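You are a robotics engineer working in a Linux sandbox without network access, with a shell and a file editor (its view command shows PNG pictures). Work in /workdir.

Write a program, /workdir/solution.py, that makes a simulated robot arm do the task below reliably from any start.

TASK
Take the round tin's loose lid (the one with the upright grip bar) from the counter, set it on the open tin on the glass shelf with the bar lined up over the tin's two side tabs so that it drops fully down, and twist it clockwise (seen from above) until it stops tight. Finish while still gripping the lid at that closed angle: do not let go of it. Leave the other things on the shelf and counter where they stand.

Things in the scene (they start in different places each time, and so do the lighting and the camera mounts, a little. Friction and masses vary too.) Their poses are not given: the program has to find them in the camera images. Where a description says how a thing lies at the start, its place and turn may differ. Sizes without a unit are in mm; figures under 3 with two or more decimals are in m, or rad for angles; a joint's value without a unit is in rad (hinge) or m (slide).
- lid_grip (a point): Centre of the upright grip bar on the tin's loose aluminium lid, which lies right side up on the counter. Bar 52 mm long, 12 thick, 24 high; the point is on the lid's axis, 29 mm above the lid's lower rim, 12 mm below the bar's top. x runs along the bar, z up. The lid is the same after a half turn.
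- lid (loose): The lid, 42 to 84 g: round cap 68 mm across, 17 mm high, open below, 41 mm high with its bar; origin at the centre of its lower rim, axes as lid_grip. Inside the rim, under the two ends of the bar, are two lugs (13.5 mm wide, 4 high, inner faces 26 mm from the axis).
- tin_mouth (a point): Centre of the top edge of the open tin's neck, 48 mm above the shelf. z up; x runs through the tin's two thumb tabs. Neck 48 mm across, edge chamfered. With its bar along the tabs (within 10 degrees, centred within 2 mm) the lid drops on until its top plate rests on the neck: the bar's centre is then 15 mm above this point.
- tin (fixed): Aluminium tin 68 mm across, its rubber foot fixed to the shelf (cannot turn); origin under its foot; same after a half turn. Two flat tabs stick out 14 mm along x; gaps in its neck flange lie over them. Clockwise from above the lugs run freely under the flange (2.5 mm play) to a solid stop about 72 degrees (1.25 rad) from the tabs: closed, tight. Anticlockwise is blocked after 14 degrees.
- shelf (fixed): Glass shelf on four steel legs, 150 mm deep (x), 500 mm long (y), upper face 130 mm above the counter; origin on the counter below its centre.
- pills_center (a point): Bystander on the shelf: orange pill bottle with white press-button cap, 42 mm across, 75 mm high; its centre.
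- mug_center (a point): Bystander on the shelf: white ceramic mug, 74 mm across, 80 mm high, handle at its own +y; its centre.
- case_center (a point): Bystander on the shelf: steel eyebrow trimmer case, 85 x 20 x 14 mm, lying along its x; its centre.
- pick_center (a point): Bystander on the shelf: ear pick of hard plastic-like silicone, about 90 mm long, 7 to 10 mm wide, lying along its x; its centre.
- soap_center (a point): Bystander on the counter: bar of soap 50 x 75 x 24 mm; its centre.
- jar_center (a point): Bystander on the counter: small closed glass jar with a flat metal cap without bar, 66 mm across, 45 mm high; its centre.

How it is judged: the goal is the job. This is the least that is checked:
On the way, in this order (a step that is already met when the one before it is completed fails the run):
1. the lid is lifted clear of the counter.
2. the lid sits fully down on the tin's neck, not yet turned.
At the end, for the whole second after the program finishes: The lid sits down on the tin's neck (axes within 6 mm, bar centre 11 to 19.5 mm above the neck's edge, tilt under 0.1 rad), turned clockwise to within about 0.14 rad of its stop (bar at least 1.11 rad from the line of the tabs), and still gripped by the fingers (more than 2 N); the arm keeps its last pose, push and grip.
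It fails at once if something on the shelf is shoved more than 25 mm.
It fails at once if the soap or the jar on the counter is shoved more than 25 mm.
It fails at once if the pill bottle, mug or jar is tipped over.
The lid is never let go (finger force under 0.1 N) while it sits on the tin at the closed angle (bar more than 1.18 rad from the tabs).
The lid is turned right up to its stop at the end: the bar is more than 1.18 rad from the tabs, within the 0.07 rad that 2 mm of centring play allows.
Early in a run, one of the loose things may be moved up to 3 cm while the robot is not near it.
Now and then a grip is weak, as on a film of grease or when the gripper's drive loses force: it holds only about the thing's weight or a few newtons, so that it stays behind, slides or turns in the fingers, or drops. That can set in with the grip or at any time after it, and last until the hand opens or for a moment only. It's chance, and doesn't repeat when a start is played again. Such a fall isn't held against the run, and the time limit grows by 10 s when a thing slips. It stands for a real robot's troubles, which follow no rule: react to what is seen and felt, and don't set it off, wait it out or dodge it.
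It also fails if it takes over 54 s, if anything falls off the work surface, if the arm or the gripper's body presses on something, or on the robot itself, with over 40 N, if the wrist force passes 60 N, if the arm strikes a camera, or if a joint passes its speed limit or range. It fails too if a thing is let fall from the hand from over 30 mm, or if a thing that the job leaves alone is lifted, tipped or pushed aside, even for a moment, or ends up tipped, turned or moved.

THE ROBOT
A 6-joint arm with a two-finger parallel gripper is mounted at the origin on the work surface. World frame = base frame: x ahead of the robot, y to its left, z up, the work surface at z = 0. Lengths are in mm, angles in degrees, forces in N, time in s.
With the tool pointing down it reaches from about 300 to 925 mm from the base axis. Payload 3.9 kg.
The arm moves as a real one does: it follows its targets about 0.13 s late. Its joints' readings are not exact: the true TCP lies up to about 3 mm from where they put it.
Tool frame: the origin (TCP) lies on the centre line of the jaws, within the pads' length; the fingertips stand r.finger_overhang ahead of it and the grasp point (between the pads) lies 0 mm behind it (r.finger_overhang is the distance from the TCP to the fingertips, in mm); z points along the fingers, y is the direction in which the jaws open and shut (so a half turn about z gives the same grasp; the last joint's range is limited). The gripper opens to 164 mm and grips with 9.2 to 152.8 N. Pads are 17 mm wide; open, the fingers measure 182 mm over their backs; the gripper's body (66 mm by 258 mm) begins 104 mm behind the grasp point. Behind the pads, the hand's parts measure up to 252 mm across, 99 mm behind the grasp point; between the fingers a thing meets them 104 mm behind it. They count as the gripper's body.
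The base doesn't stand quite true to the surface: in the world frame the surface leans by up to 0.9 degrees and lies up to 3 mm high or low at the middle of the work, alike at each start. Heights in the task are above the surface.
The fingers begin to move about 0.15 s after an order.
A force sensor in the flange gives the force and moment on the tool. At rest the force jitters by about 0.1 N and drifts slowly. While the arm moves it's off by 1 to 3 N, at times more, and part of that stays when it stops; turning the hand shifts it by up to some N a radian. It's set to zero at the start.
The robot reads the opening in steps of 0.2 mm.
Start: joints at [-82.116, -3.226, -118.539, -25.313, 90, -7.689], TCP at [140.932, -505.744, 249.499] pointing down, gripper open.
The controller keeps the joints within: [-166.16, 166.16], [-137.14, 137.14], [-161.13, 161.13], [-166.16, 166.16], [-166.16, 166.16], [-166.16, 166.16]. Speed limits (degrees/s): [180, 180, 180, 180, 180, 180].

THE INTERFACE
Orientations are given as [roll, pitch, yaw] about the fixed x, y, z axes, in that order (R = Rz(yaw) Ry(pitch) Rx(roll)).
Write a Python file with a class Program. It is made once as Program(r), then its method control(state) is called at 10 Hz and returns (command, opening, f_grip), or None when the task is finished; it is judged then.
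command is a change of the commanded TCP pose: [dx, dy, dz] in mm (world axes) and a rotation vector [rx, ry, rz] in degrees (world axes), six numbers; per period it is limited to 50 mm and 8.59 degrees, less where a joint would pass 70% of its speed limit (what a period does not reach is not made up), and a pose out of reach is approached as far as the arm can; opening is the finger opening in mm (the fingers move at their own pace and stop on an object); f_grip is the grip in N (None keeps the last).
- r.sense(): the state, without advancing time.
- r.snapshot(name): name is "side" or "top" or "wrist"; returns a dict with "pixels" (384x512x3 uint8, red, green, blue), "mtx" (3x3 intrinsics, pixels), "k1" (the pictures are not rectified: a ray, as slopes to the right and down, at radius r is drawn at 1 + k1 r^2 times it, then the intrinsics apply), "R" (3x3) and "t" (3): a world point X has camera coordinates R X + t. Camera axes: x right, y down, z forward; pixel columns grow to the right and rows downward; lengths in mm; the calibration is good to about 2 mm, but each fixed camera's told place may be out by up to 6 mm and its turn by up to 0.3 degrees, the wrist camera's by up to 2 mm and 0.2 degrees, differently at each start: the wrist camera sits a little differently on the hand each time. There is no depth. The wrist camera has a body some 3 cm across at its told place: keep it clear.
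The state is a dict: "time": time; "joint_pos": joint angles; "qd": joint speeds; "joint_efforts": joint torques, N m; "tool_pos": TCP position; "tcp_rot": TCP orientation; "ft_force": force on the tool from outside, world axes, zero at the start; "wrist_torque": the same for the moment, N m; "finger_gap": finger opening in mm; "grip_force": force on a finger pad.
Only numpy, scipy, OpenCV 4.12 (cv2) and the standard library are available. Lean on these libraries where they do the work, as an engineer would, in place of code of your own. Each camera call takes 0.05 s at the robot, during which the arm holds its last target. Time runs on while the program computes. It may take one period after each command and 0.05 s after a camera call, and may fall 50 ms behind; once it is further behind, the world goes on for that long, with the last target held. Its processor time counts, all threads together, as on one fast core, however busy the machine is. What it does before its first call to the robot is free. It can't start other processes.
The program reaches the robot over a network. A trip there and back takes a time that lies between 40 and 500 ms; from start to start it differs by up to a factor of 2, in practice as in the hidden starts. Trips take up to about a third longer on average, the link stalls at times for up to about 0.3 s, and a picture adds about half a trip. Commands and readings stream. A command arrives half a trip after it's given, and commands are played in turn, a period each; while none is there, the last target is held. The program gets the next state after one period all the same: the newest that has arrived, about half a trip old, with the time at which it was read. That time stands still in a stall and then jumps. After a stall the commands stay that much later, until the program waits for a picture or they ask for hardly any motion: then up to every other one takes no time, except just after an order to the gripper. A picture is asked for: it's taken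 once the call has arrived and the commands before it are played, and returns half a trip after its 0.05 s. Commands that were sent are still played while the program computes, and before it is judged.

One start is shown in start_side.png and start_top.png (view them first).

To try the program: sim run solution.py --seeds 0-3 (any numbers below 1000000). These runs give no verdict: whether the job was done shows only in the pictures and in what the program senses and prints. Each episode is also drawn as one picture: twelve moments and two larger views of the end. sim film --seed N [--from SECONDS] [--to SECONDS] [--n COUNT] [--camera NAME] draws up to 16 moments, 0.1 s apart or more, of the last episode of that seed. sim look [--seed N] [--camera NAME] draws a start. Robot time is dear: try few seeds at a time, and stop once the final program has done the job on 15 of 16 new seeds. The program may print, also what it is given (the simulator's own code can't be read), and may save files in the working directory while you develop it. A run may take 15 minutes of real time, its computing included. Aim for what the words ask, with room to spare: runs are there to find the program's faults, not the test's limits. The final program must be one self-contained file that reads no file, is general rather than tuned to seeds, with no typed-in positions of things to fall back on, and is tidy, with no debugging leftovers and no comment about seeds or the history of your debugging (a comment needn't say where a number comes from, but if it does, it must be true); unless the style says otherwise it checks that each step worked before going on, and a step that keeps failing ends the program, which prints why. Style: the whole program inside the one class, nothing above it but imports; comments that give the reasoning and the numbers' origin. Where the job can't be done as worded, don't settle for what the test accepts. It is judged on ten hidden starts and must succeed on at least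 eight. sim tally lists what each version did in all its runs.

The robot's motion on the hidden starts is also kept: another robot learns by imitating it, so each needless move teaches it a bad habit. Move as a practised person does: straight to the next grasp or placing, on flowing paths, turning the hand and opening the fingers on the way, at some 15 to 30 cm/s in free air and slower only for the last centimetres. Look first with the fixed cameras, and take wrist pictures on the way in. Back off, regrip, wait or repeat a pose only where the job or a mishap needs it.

```bash
cd /workdir; ls -la; sim --help; nproc; python3 -V
```

View /workdir/start_side.png

View /workdir/start_top.png

```text
total 480
drwxr-xr-x  3 agent agent   4096 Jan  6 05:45 .
drwxr-xr-x 23 root  root    4096 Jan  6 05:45 ..
drwxr-xr-x  2 agent agent   4096 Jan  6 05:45 pics
-rw-r--r--  1 agent agent 236770 Jan  1  1970 start_side.png
-rw-r--r--  1 agent agent 239093 Jan  1  1970 start_top.png
usage: sim [-h] {run,look,film,tally} ...

positional arguments:
  {run,look,film,tally}

options:
  -h, --help            show this help message and exit
4
Python 3.13.15
```

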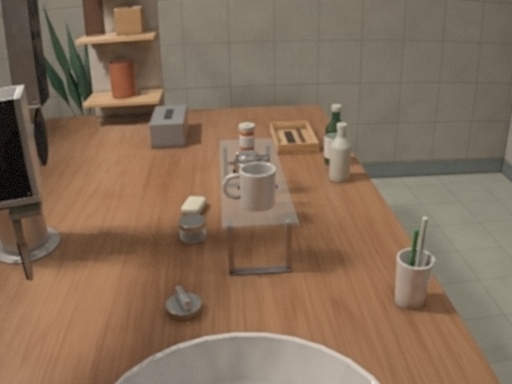

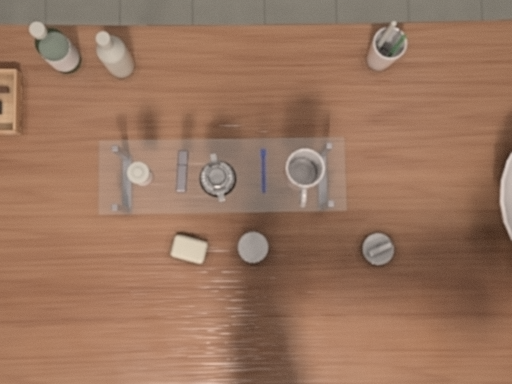

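```bash
cd /workdir; for c in run look film tally; do sim $c --help; done; ls pics; python3 -c "import cv2,scipy,numpy;print(cv2.__version__,scipy.__version__,numpy.__version__)"; python3 -c "import matplotlib"; for s in 1 2 3; do sim look --seed $s; done
```

```text
usage: sim run [-h] [--seeds SEEDS] [--film] program

positional arguments:
  program

options:
  -h, --help     show this help message and exit
  --seeds SEEDS
  --film
usage: sim look [-h] [--seed SEED] [--camera CAMERA]

options:
  -h, --help       show this help message and exit
  --seed SEED
  --camera CAMERA
usage: sim film [-h] [--seed SEED] [--from START] [--to STOP] [--n N]
                [--camera CAMERA]

options:
  -h, --help       show this help message and exit
  --seed SEED
  --from START
  --to STOP
  --n N
  --camera CAMERA
usage: sim tally [-h] [program]

positional arguments:
  program

options:
  -h, --help  show this help message and exit
4.12.0 1.16.1 2.3.5
picture: /workdir/pics/look_1.png
picture: /workdir/pics/look_2.png
picture: /workdir/pics/look_3.png
Traceback (most recent call last):
  File "<string>", line 1, in <module>
    import matplotlib
ModuleNotFoundError: No module named 'matplotlib'
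```

View /workdir/pics/look_1.png

View /workdir/pics/look_2.png

```bash
cd /workdir; mkdir -p d; cat > probe.py <<'E'
import numpy as np, pickle, time
class Program:
    def __init__(s,r):
        s.r=r; s.n=0
    def control(s,st):
        if s.n==0:
            print(st, s.r.finger_overhang, [a for a in dir(s.r)])
            d={}
            for c in ('top','side','wrist'):
                d[c]=s.r.snapshot(c); print(c,{k:np.round(v,3).tolist() for k,v in d[c].items() if k!='pixels'}, s.r.sense()['time'])
            d['st']=st
            pickle.dump(d,open('d/p_%d.pkl'%(time.time()*1000),'wb'))
        s.n+=1
        if s.n>2: return None
        return [0]*6,164,None
E
sim run probe.py --seeds 0-3; ls d pics
```

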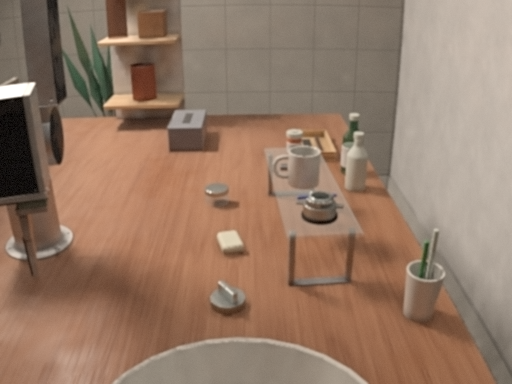

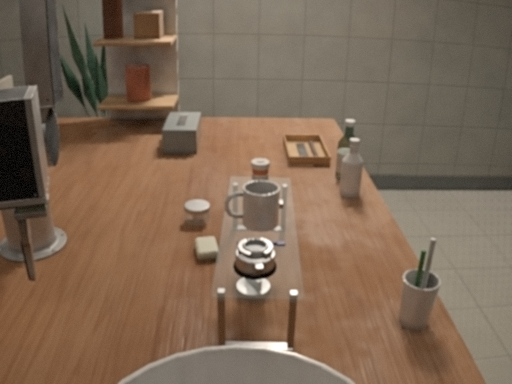

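```text
seed 0: ran (2.02 s)
  peaks (forces smoothed over 0.04 s; joint_speed as a share of its limit): {'wrist_N': 0.04, 'joint_speed': 0.0}
  printed:
    {'time': 0.0, 'joint_pos': array([ -82.11813473,   -3.22286111, -118.53965368,  -25.28830868,
             90.00009834,   -7.69335543]), 'qd': array([ 0.04210585, -0.06182754, -0.07323404, -0.05061598, -0.06644962,
           -0.01199275]), 'joint_efforts': array([ 2.93021058e-01, -3.14616143e+01,  3.31603409e+01, -7.83517492e+00,
            3.88866140e-03,  2.09925011e-02]), 'tool_pos': array([ 140.89737633, -505.61715144,  249.37197051]), 'tcp_rot': array([-1.79996089e+02,  2.82143235e-02, -7.44247784e+01]), 'ft_force': array([0., 0., 0.]), 'wrist_torque': array([-5.33934054e-05, -7.51262272e-04,  4.54446361e-04]), 'grip_force': 0.0, 'finger_gap': 164.052} 11.0 ['PlanningError', '__class__', '__delattr__', '__dict__', '__dir__', '__doc__', '__eq__', '__format__', '__ge__', '__getattribute__', '__getstate__', '__gt__', '__hash__', '__init__', '__init_subclass__', '__le__', '__lt__', '__module__', '__ne__', '__new__', '__reduce__', '__reduce_ex__', '__repr__', '__setattr__', '__sizeof__', '__str__', '__subclasshook__', '__weakref__', 'finger_overhang', 'sense', 'snapshot']
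    top {'mtx': [[565.799, 0.0, 252.194], [0.0, 565.799, 188.866], [0.0, 0.0, 1.0]], 'k1': 0.086, 'R': [[0.011, -1.0, 0.004], [-0.992, -0.012, -0.126], [0.126, -0.003, -0.992]], 't': [-4.433, 559.485, 1210.867]} 0.1083
    side {'mtx': [[508.862, 0.0, 255.28], [0.0, 508.862, 187.118], [0.0, 0.0, 1.0]], 'k1': -0.221, 'R': [[0.998, -0.053, -0.02], [-0.041, -0.425, -0.904], [0.039, 0.904, -0.426]], 't': [-546.75, 135.183, 1184.423]} 0.2417
    wrist {'mtx': [[410.793, 0.0, 255.181], [0.0, 410.793, 192.899], [0.0, 0.0, 1.0]], 'k1': 0.012, 'R': [[-0.963, -0.269, -0.001], [-0.262, 0.938, 0.228], [-0.061, 0.22, -0.974]], 't': [0.81, 481.792, 598.613]} 0.45
seed 1: ran (2.03 s)
  peaks (forces smoothed over 0.04 s; joint_speed as a share of its limit): {'wrist_N': 0.04, 'joint_speed': 0.0}
  printed:
    {'time': 0.0, 'joint_pos': array([ -82.11614922,   -3.22104149, -118.54242265,  -25.29028504,
             90.00065922,   -7.68810365]), 'qd': array([-0.02282857, -0.01605331, -0.05938465, -0.01544349,  0.1142426 ,
            0.06993958]), 'joint_efforts': array([  0.30442199, -31.53055566,  33.18636174,  -7.82736724,
             0.06198525,   0.04892165]), 'tool_pos': array([ 140.91607943, -505.59979915,  249.33683917]), 'tcp_rot': array([-1.79995187e+02,  3.07284022e-02, -7.44280445e+01]), 'ft_force': array([0., 0., 0.]), 'wrist_torque': array([0.00870756, 0.0058047 , 0.0032811 ]), 'grip_force': 0.0, 'finger_gap': 164.052} 11.0 ['PlanningError', '__class__', '__delattr__', '__dict__', '__dir__', '__doc__', '__eq__', '__format__', '__ge__', '__getattribute__', '__getstate__', '__gt__', '__hash__', '__init__', '__init_subclass__', '__le__', '__lt__', '__module__', '__ne__', '__new__', '__reduce__', '__reduce_ex__', '__repr__', '__setattr__', '__sizeof__', '__str__', '__subclasshook__', '__weakref__', 'finger_overhang', 'sense', 'snapshot']
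    top {'mtx': [[565.799, 0.0, 252.194], [0.0, 565.799, 188.866], [0.0, 0.0, 1.0]], 'k1': 0.086, 'R': [[0.014, -0.999, 0.03], [-0.991, -0.018, -0.13], [0.13, -0.028, -0.991]], 't': [-17.786, 561.466, 1190.695]} 0.125
    side {'mtx': [[508.862, 0.0, 255.28], [0.0, 508.862, 187.118], [0.0, 0.0, 1.0]], 'k1': -0.221, 'R': [[1.0, -0.019, -0.014], [-0.021, -0.412, -0.911], [0.012, 0.911, -0.413]], 't': [-532.873, 137.133, 1197.631]} 0.2833
    wrist {'mtx': [[410.793, 0.0, 255.181], [0.0, 410.793, 192.899], [0.0, 0.0, 1.0]], 'k1': 0.012, 'R': [[-0.963, -0.269, -0.001], [-0.262, 0.938, 0.228], [-0.061, 0.22, -0.974]], 't': [0.808, 481.791, 598.616]} 0.4583
seed 2: ran (1.99 s)
  peaks (forces smoothed over 0.04 s; joint_speed as a share of its limit): {'wrist_N': 0.04, 'joint_speed': 0.0}
  printed:
    {'time': 0.0, 'joint_pos': array([ -82.11347672,   -3.22097353, -118.54114565,  -25.28849384,
             89.99849903,   -7.68651074]), 'qd': array([-0.0345383 , -0.07468006,  0.08051316,  0.02234409,  0.06874349,
           -0.08103828]), 'joint_efforts': array([ 2.93209927e-01, -3.15768988e+01,  3.31582863e+01, -7.83622301e+00,
            8.65917059e-03, -3.79083071e-02]), 'tool_pos': array([ 140.9287705 , -505.59546001,  249.34138947]), 'tcp_rot': array([-1.79997250e+02,  3.15944024e-02, -7.44269648e+01]), 'ft_force': array([0., 0., 0.]), 'wrist_torque': array([-0.00013367,  0.00126502,  0.00095394]), 'grip_force': 0.0, 'finger_gap': 164.052} 11.0 ['PlanningError', '__class__', '__delattr__', '__dict__', '__dir__', '__doc__', '__eq__', '__format__', '__ge__', '__getattribute__', '__getstate__', '__gt__', '__hash__', '__init__', '__init_subclass__', '__le__', '__lt__', '__module__', '__ne__', '__new__', '__reduce__', '__reduce_ex__', '__repr__', '__setattr__', '__sizeof__', '__str__', '__subclasshook__', '__weakref__', 'finger_overhang', 'sense', 'snapshot']
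    top {'mtx': [[565.799, 0.0, 252.194], [0.0, 565.799, 188.866], [0.0, 0.0, 1.0]], 'k1': 0.086, 'R': [[0.002, -1.0, -0.026], [-0.992, 0.001, -0.124], [0.124, 0.026, -0.992]], 't': [29.659, 552.094, 1195.281]} 0.2
    side {'mtx': [[508.862, 0.0, 255.28], [0.0, 508.862, 187.118], [0.0, 0.0, 1.0]], 'k1': -0.221, 'R': [[0.999, -0.033, 0.017], [0.002, -0.409, -0.913], [0.037, 0.912, -0.409]], 't': [-550.6, 141.692, 1177.205]} 0.325
    wrist {'mtx': [[410.793, 0.0, 255.181], [0.0, 410.793, 192.899], [0.0, 0.0, 1.0]], 'k1': 0.012, 'R': [[-0.963, -0.269, -0.001], [-0.262, 0.938, 0.228], [-0.061, 0.22, -0.974]], 't': [0.808, 481.787, 598.619]} 0.45
seed 3: ran (1.87 s)
  peaks (forces smoothed over 0.04 s; joint_speed as a share of its limit): {'wrist_N': 0.04, 'joint_speed': 0.0}
  printed:
    {'time': 0.0, 'joint_pos': array([ -82.11540243,   -3.22133078, -118.54312876,  -25.28871948,
             90.00333151,   -7.68914984]), 'qd': array([-0.05000228,  0.01431043,  0.03107659,  0.04103595, -0.00670376,
           -0.05898714]), 'joint_efforts': array([ 2.49206987e-01, -3.16547599e+01,  3.31464420e+01, -7.77723982e+00,
            3.34684193e-02, -7.57671273e-03]), 'tool_pos': array([ 140.93442368, -505.58278124,  249.3266835 ]), 'tcp_rot': array([-1.79992273e+02,  3.23353290e-02, -7.44262514e+01]), 'ft_force': array([0., 0., 0.]), 'wrist_torque': array([-0.00685498,  0.00107368,  0.00522572]), 'grip_force': 0.0, 'finger_gap': 164.052} 11.0 ['PlanningError', '__class__', '__delattr__', '__dict__', '__dir__', '__doc__', '__eq__', '__format__', '__ge__', '__getattribute__', '__getstate__', '__gt__', '__hash__', '__init__', '__init_subclass__', '__le__', '__lt__', '__module__', '__ne__', '__new__', '__reduce__', '__reduce_ex__', '__repr__', '__setattr__', '__sizeof__', '__str__', '__subclasshook__', '__weakref__', 'finger_overhang', 'sense', 'snapshot']
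    top {'mtx': [[565.799, 0.0, 252.194], [0.0, 565.799, 188.866], [0.0, 0.0, 1.0]], 'k1': 0.086, 'R': [[0.015, -1.0, -0.0], [-0.996, -0.015, -0.085], [0.085, 0.002, -0.996]], 't': [-11.677, 537.013, 1246.27]} 0.1
    side {'mtx': [[508.862, 0.0, 255.28], [0.0, 508.862, 187.118], [0.0, 0.0, 1.0]], 'k1': -0.221, 'R': [[1.0, -0.015, 0.005], [-0.002, -0.424, -0.905], [0.016, 0.905, -0.424]], 't': [-541.177, 114.117, 1183.747]} 0.2167
    wrist {'mtx': [[410.793, 0.0, 255.181], [0.0, 410.793, 192.899], [0.0, 0.0, 1.0]], 'k1': 0.012, 'R': [[-0.963, -0.269, -0.001], [-0.262, 0.938, 0.228], [-0.061, 0.22, -0.974]], 't': [0.81, 481.783, 598.613]} 0.3333
seed 0 drawn, picture: /workdir/pics/film_4_0.png
seed 1 drawn, picture: /workdir/pics/film_4_1.png
seed 2 drawn, picture: /workdir/pics/film_4_2.png
seed 3 drawn, picture: /workdir/pics/film_4_3.png
4 run
d:
p_1799214382425.pkl
p_1799214382486.pkl
p_1799214382611.pkl
p_1799214383193.pkl

pics:
film_4_0.png
film_4_1.png
film_4_2.png
film_4_3.png
look_1.png
look_2.png
look_3.png
```

```bash
cd /workdir; cat > v.py <<'E'
import pickle,glob,cv2,numpy as np
rows=[]
for f in sorted(glob.glob('d/p_*.pkl')):
    d=pickle.load(open(f,'rb'))
    rows.append(np.hstack([d[c]['pixels'] for c in ('top','side','wrist')]))
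    for c in ('top','side','wrist'): print(c,-d[c]['R'].T@d[c]['t'])
    from scipy.spatial.transform import Rotation as Ro
    Rt=Ro.from_euler('xyz',d['st']['tcp_rot'],degrees=True).as_matrix()
    w=d['wrist']; print(Rt.T@(-w['R'].T@w['t']-d['st']['tool_pos']), (Rt.T@w['R'].T).round(3))
cv2.imwrite('v.png',np.vstack(rows)[...,::-1])
E
python3 v.py
```

View /workdir/v.png

View /workdir/pics/film_4_0.png

```text
top [ 399.49108539   -2.40630091 1254.90415385]
side [  506.67448032 -1033.57639519   619.7170595 ]
wrist [ 163.66882278 -583.07903067  472.96400489]
[  80.62069152   -1.11423306 -223.66705258] [[ 0.001 -0.974 -0.228]
 [ 1.     0.001 -0.   ]
 [ 0.001 -0.228  0.974]]
top [ 401.66212037   26.2464105  1253.51198952]
side [  521.61334044 -1044.52330468   611.53029155]
wrist [ 163.669874   -583.08216897  472.96059446]
[  80.62658305   -1.13737115 -223.66693369] [[ 0.001 -0.974 -0.228]
 [ 1.     0.001 -0.   ]
 [ 0.001 -0.228  0.974]]
top [ 428.64559019   -5.773199   1287.60902246]
side [  522.52899808 -1031.46442801   608.43782667]
wrist [ 163.67077468 -583.07975669  472.95189933]
[  80.62973033   -1.12549593 -223.67060572] [[ 0.001 -0.974 -0.228]
 [ 1.     0.001 -0.   ]
 [ 0.    -0.228  0.974]]
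top [ 402.44055859    5.65249319 1271.71214223]
side [  505.16733604 -1041.93899374   615.82126386]
wrist [ 163.67179864 -583.08191236  472.95701177]
[  80.62505628   -1.15383972 -223.62469256] [[ 0.001 -0.974 -0.228]
 [ 1.     0.001 -0.   ]
 [ 0.001 -0.228  0.974]]
```

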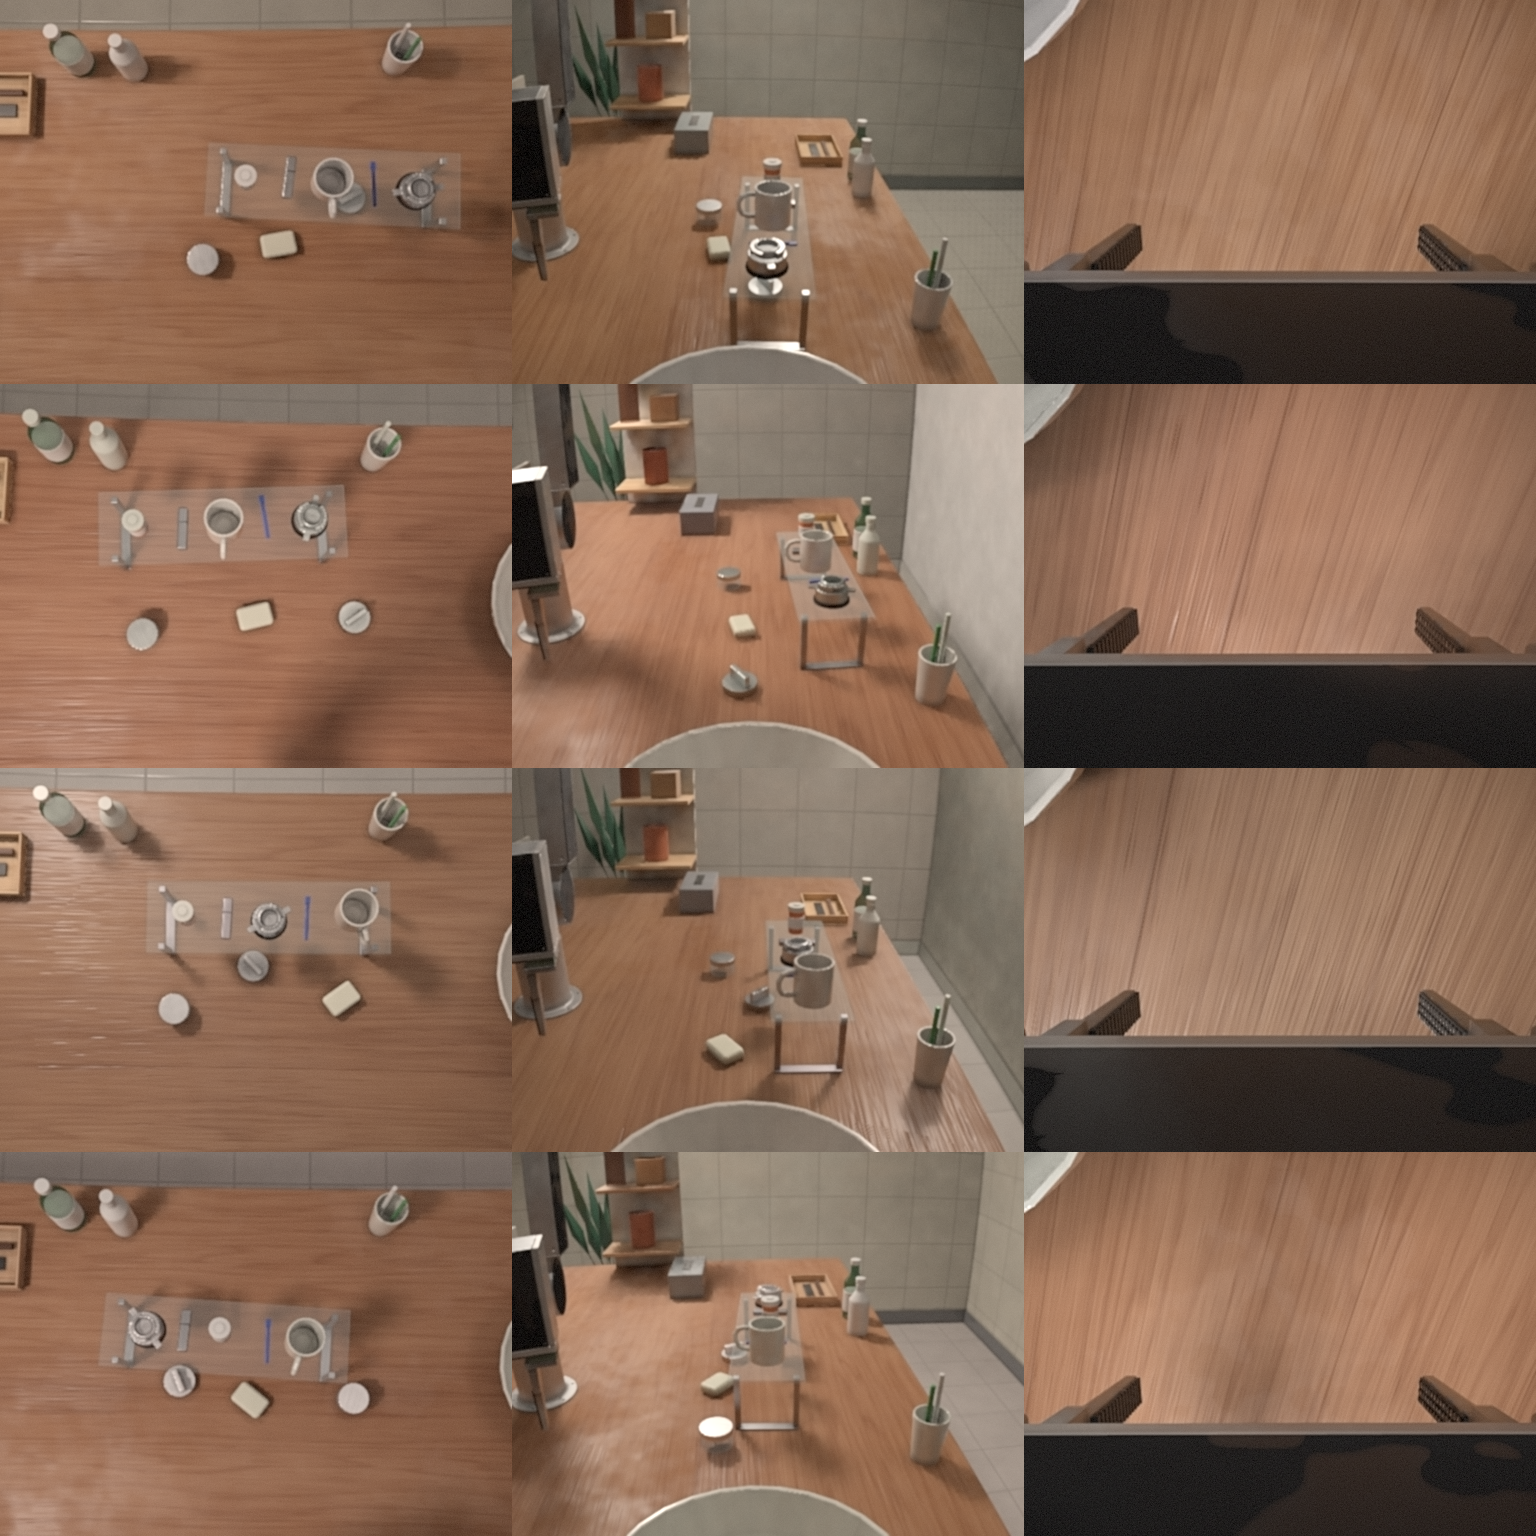

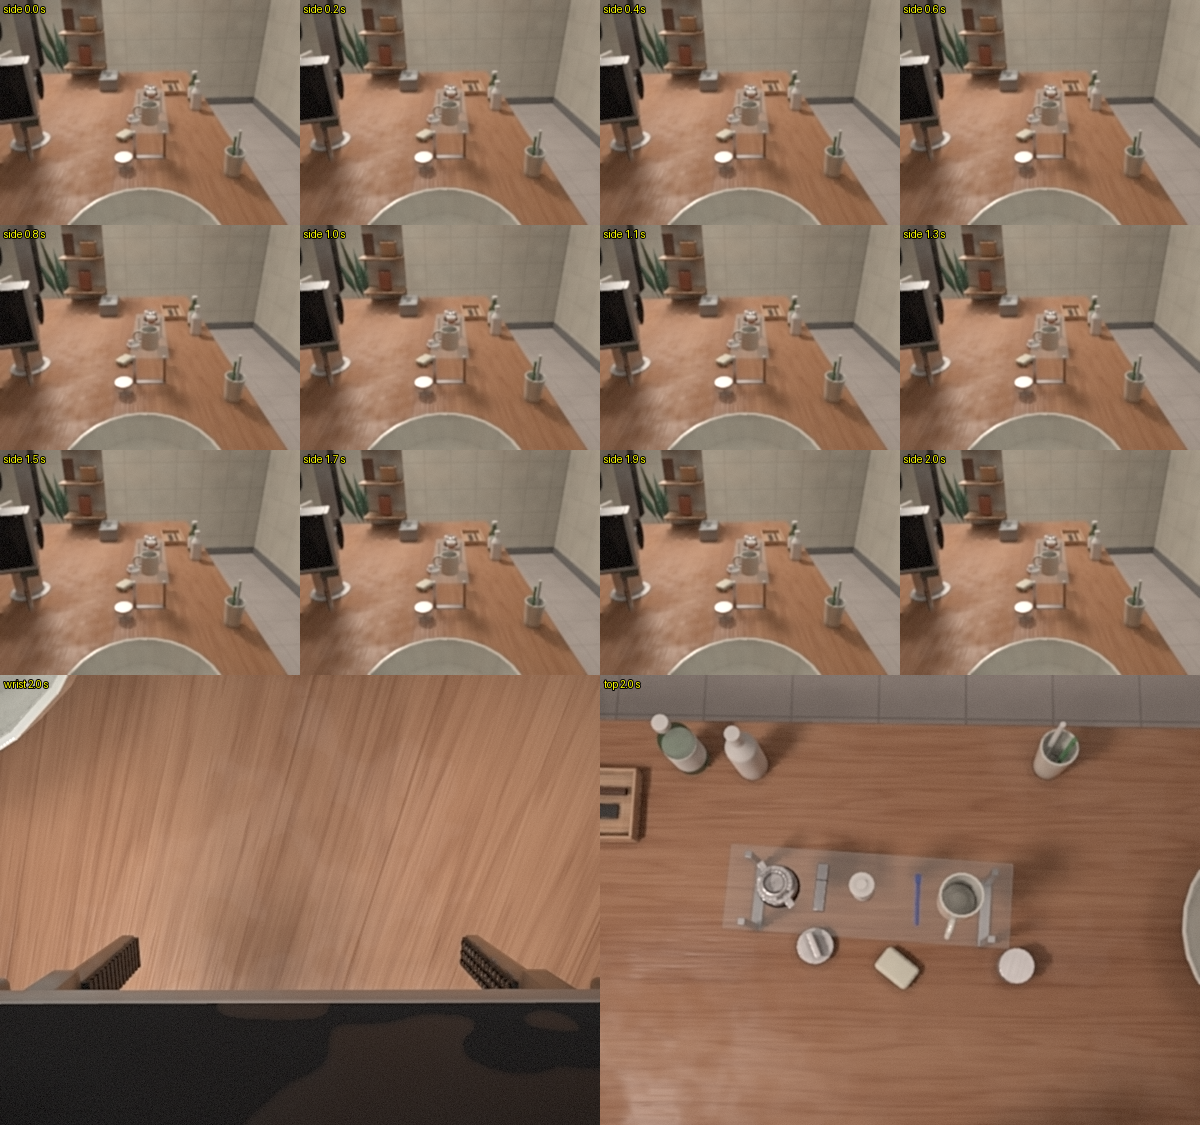

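```bash
cd /workdir; mkdir -p looks; time (for s in $(seq 0 39); do sim look --seed $s --camera top | tail -1 >/tmp/o; f=$(awk '{print $2}' /tmp/o); cp $f looks/top_$s.png; done); cat /tmp/o; python3 - <<'E'
import cv2,numpy as np
ims=[cv2.imread(f'looks/top_{s}.png') for s in range(40)]
print(ims[0].shape)
c=[]
for s,i in enumerate(ims):
    i=i[90:310,60:480].copy(); cv2.putText(i,str(s),(5,20),0,.7,(0,255,255),2); c.append(i)
for k in range(2):
    cv2.imwrite(f'v{k}.png',np.vstack([np.hstack(c[20*k+4*r:20*k+4*r+4]) for r in range(5)]))
E
```

View /workdir/v0.png

View /workdir/v1.png

```text
picture: /workdir/pics/look_43.png
(384, 512, 3)

real	1m2.628s
user	0m1.393s
sys	0m0.323s
```

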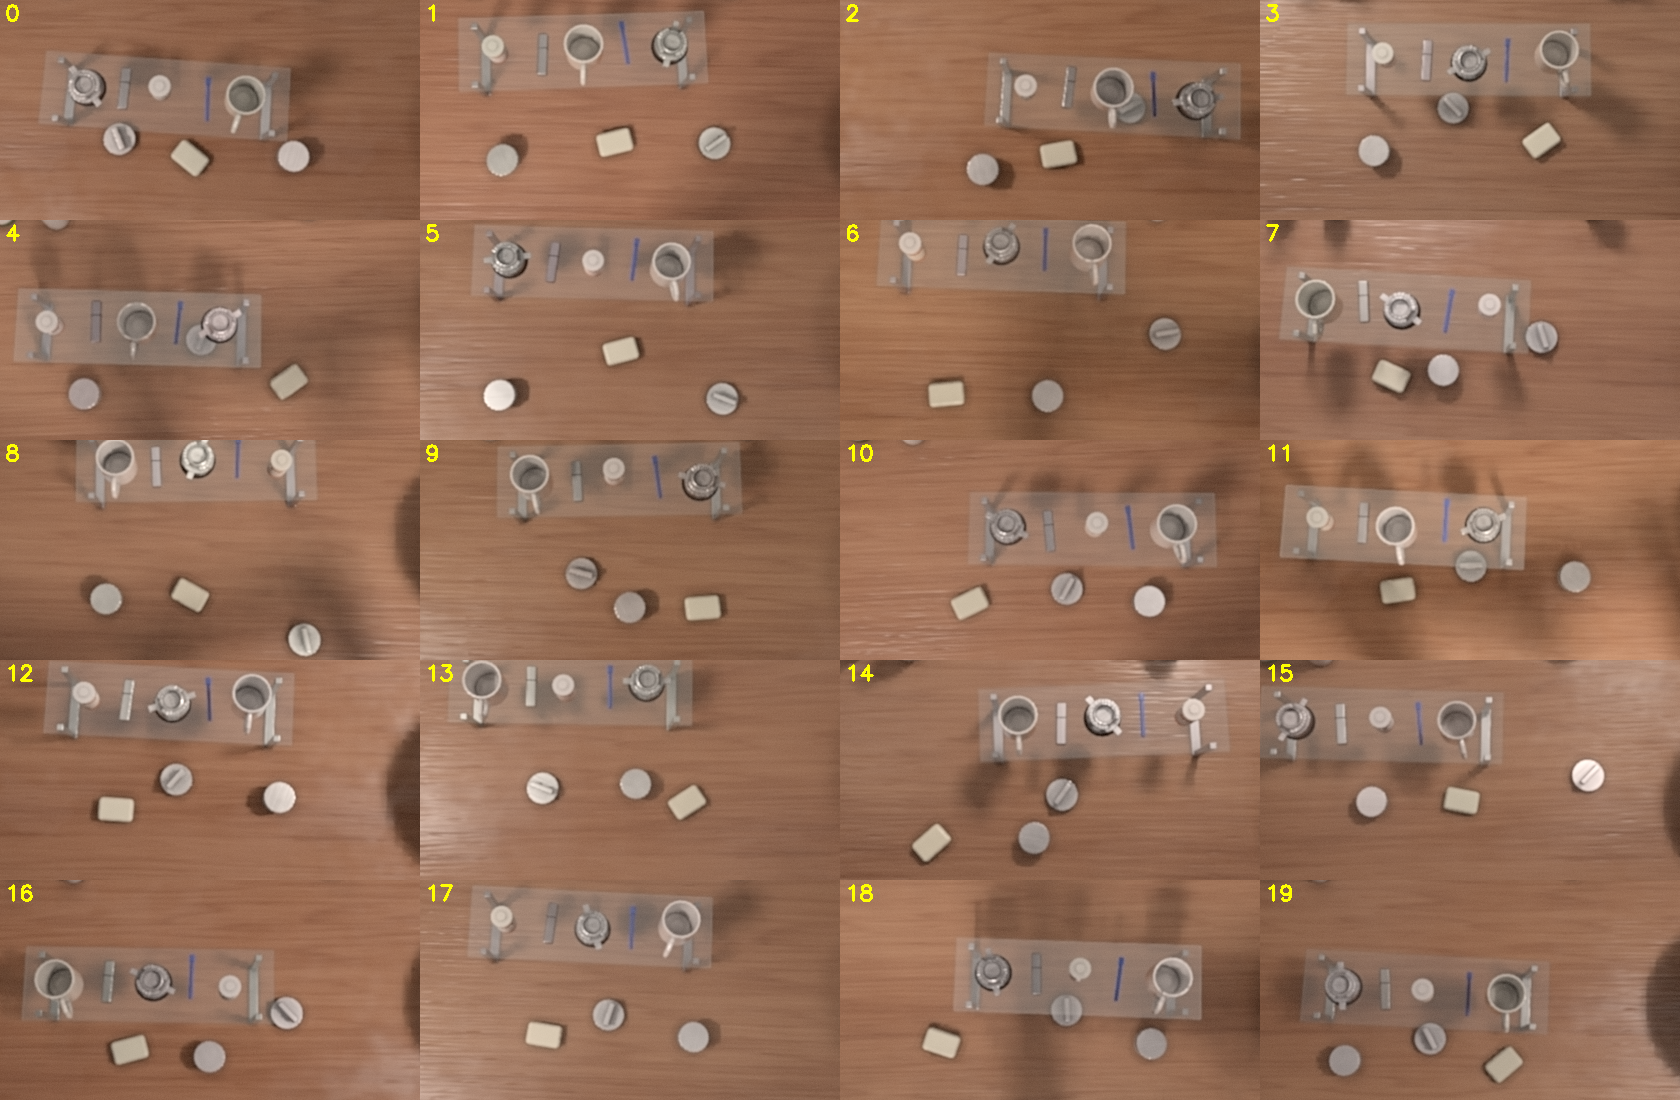

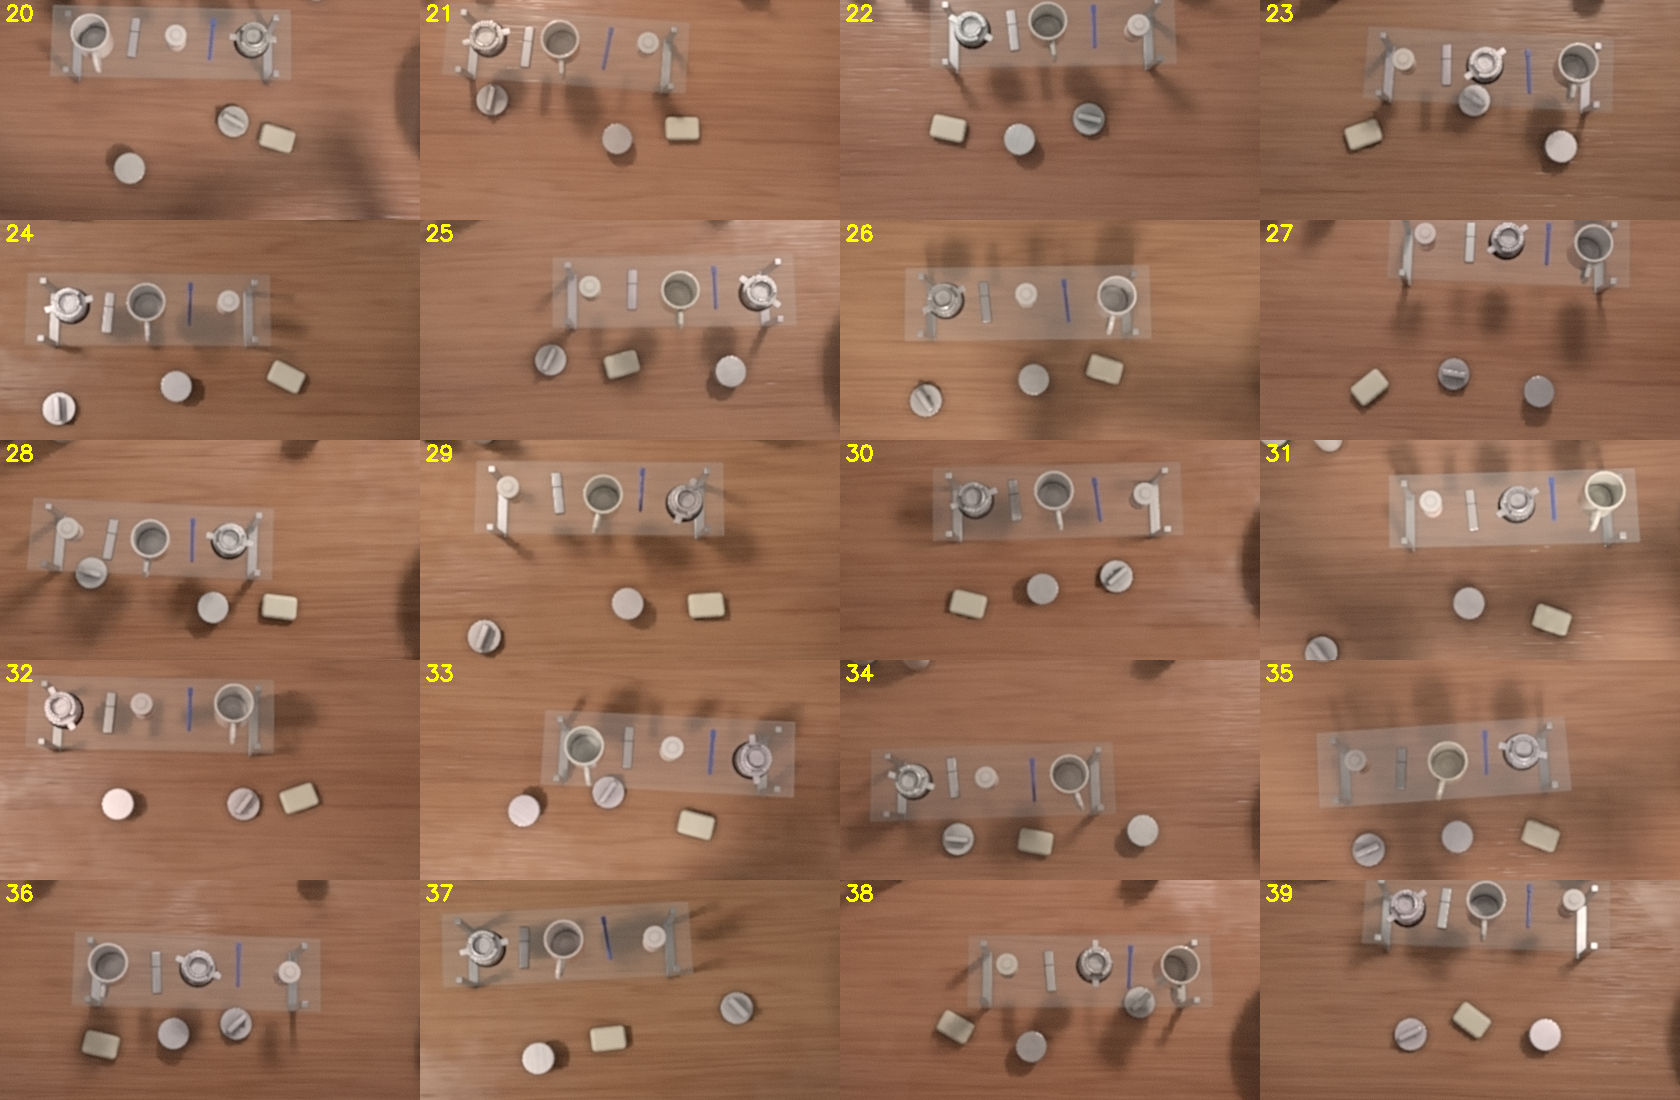

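```bash
cd /workdir; cat > util.py <<'E'
import numpy as np,cv2,pickle,glob
from scipy.spatial.transform import Rotation as Ro
def back(c,px,z):
    u=cv2.undistortPoints(np.array(px,float).reshape(-1,1,2),c['mtx'],np.array([c['k1'],0,0,0])).reshape(-1,2)
    d=np.c_[u,np.ones(len(u))]@c['R']; o=-c['R'].T@c['t']
    return o+d*((z-o[2])/d[:,2])[:,None]
def proj(c,X):
    p=np.asarray(X,float)@c['R'].T+c['t']; u=p[...,:2]/p[...,2:]
    u=u*(1+c['k1']*(u**2).sum(-1,keepdims=True))
    return u*np.diag(c['mtx'])[:2]+c['mtx'][:2,2]
E
python3 - <<'E'
from util import *
fs=sorted(glob.glob('d/p_*.pkl'))
d=pickle.load(open(fs[1],'rb'))
print(back(d['top'],[(354,617-384),(345,623-384),(364,611-384)],30),back(d['top'],[(311,516-384)],178),back(d['top'],[(99,493-384),(345,486-384),(347,556-384),(99,564-384)],130))
E
cat > ex1.py <<'E'
import numpy as np, pickle
from scipy.spatial.transform import Rotation as Ro
class Program:
    def __init__(s,r):
        s.r=r; s.g=None; s.log=[]; s.pics=[]; s.op=164; s.f=40
    def rot(s,yaw,tilt): return Ro.from_euler('z',yaw,degrees=True)*Ro.from_euler('y',-tilt,degrees=True)*Ro.from_euler('x',180,degrees=True)
    def go(s,p,yaw,tilt,T,settle=3):
        p0,y0,t0=s.p.copy(),s.yaw,s.tilt; n=int(T*10)
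        for i in range(1,n+1):
            u=i/n;u=u*u*(3-2*u)
            q=p0+(np.array(p)-p0)*u; y=y0+(yaw-y0)*u; t=t0+(tilt-t0)*u
            c=np.r_[q-s.p,(s.rot(y,t)*s.rot(s.yaw,s.tilt).inv()).as_rotvec(degrees=True)]
            s.p,s.yaw,s.tilt=q,y,t
            yield c
        for i in range(settle): yield np.zeros(6)
    def snap(s,*cs):
        for c in cs:
            d=s.r.snapshot(c); d['cam']=c; d['st']=s.r.sense(); s.pics.append(d)
    def run(s):
        s.p=s.st['tool_pos'].copy(); s.yaw=s.st['tcp_rot'][2]; s.tilt=0
        L=np.array(LID);T=np.array(TIN)
        s.snap('top','side')
        yield from s.go([400,-250,260],0,0,2); s.snap('wrist','side','top')
        yield from s.go([T[0]-40,T[1],300],0,0,1.8); s.snap('wrist','side')
        yield from s.go([T[0]-30,T[1],230],0,0,1); s.snap('wrist','side')
        yield from s.go([T[0]-30,T[1],260],0,50,1.5); s.snap('wrist','side','top')
        yield from s.go([T[0],T[1],260],90,50,2.5); s.snap('wrist','side','top')
        yield from s.go([T[0],T[1],260],-90,45,4.5); s.snap('wrist','side','top')
        yield from s.go([L[0],L[1],200],0,55,2.5); s.op=50
        yield from s.go([L[0]-50,L[1],90],0,55,1.2); s.snap('wrist','side','top')
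        yield from s.go([L[0],L[1],150],YAW,0,2); s.snap('wrist','side')
        yield from s.go([L[0],L[1],80],YAW,0,.8,0); s.snap('wrist')
        yield from s.go([L[0],L[1],80],YAW,0,.3); s.snap('wrist')
        yield from s.go([L[0],L[1],34],YAW,0,.8); s.snap('wrist')
        s.op=0
        yield from s.go([L[0],L[1],34],YAW,0,1); s.snap('wrist','side')
        yield from s.go([L[0],L[1],260],YAW,0,1.5); s.snap('wrist','side')
        yield from s.go([T[0]-50,T[1],260],0,0,1.8); s.snap('wrist','side')
        yield from s.go([T[0],T[1],230],0,0,.8); s.snap('wrist','side')
    def control(s,st):
        s.st=st
        if s.g is None: s.g=s.run()
        c=next(s.g,None)
        s.log.append((st,s.p.copy(),s.yaw,s.tilt))
        if c is None:
            pickle.dump((s.log,s.pics),open('d/ex1.pkl','wb')); return None
        return c,s.op,s.f
E
```

```text
[[ 470.3129757  -230.58918478   30.        ]
 [ 457.01965133 -210.97696158   30.        ]
 [ 483.69280585 -252.41485765   30.        ]] [[ 656.85169579 -117.40209239  178.        ]] [[ 705.49622799  304.16525464  130.        ]
 [ 732.19146106 -193.26834393  130.        ]
 [ 587.26773137 -196.66825373  130.        ]
 [ 561.53709789  297.58968398  130.        ]]
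```

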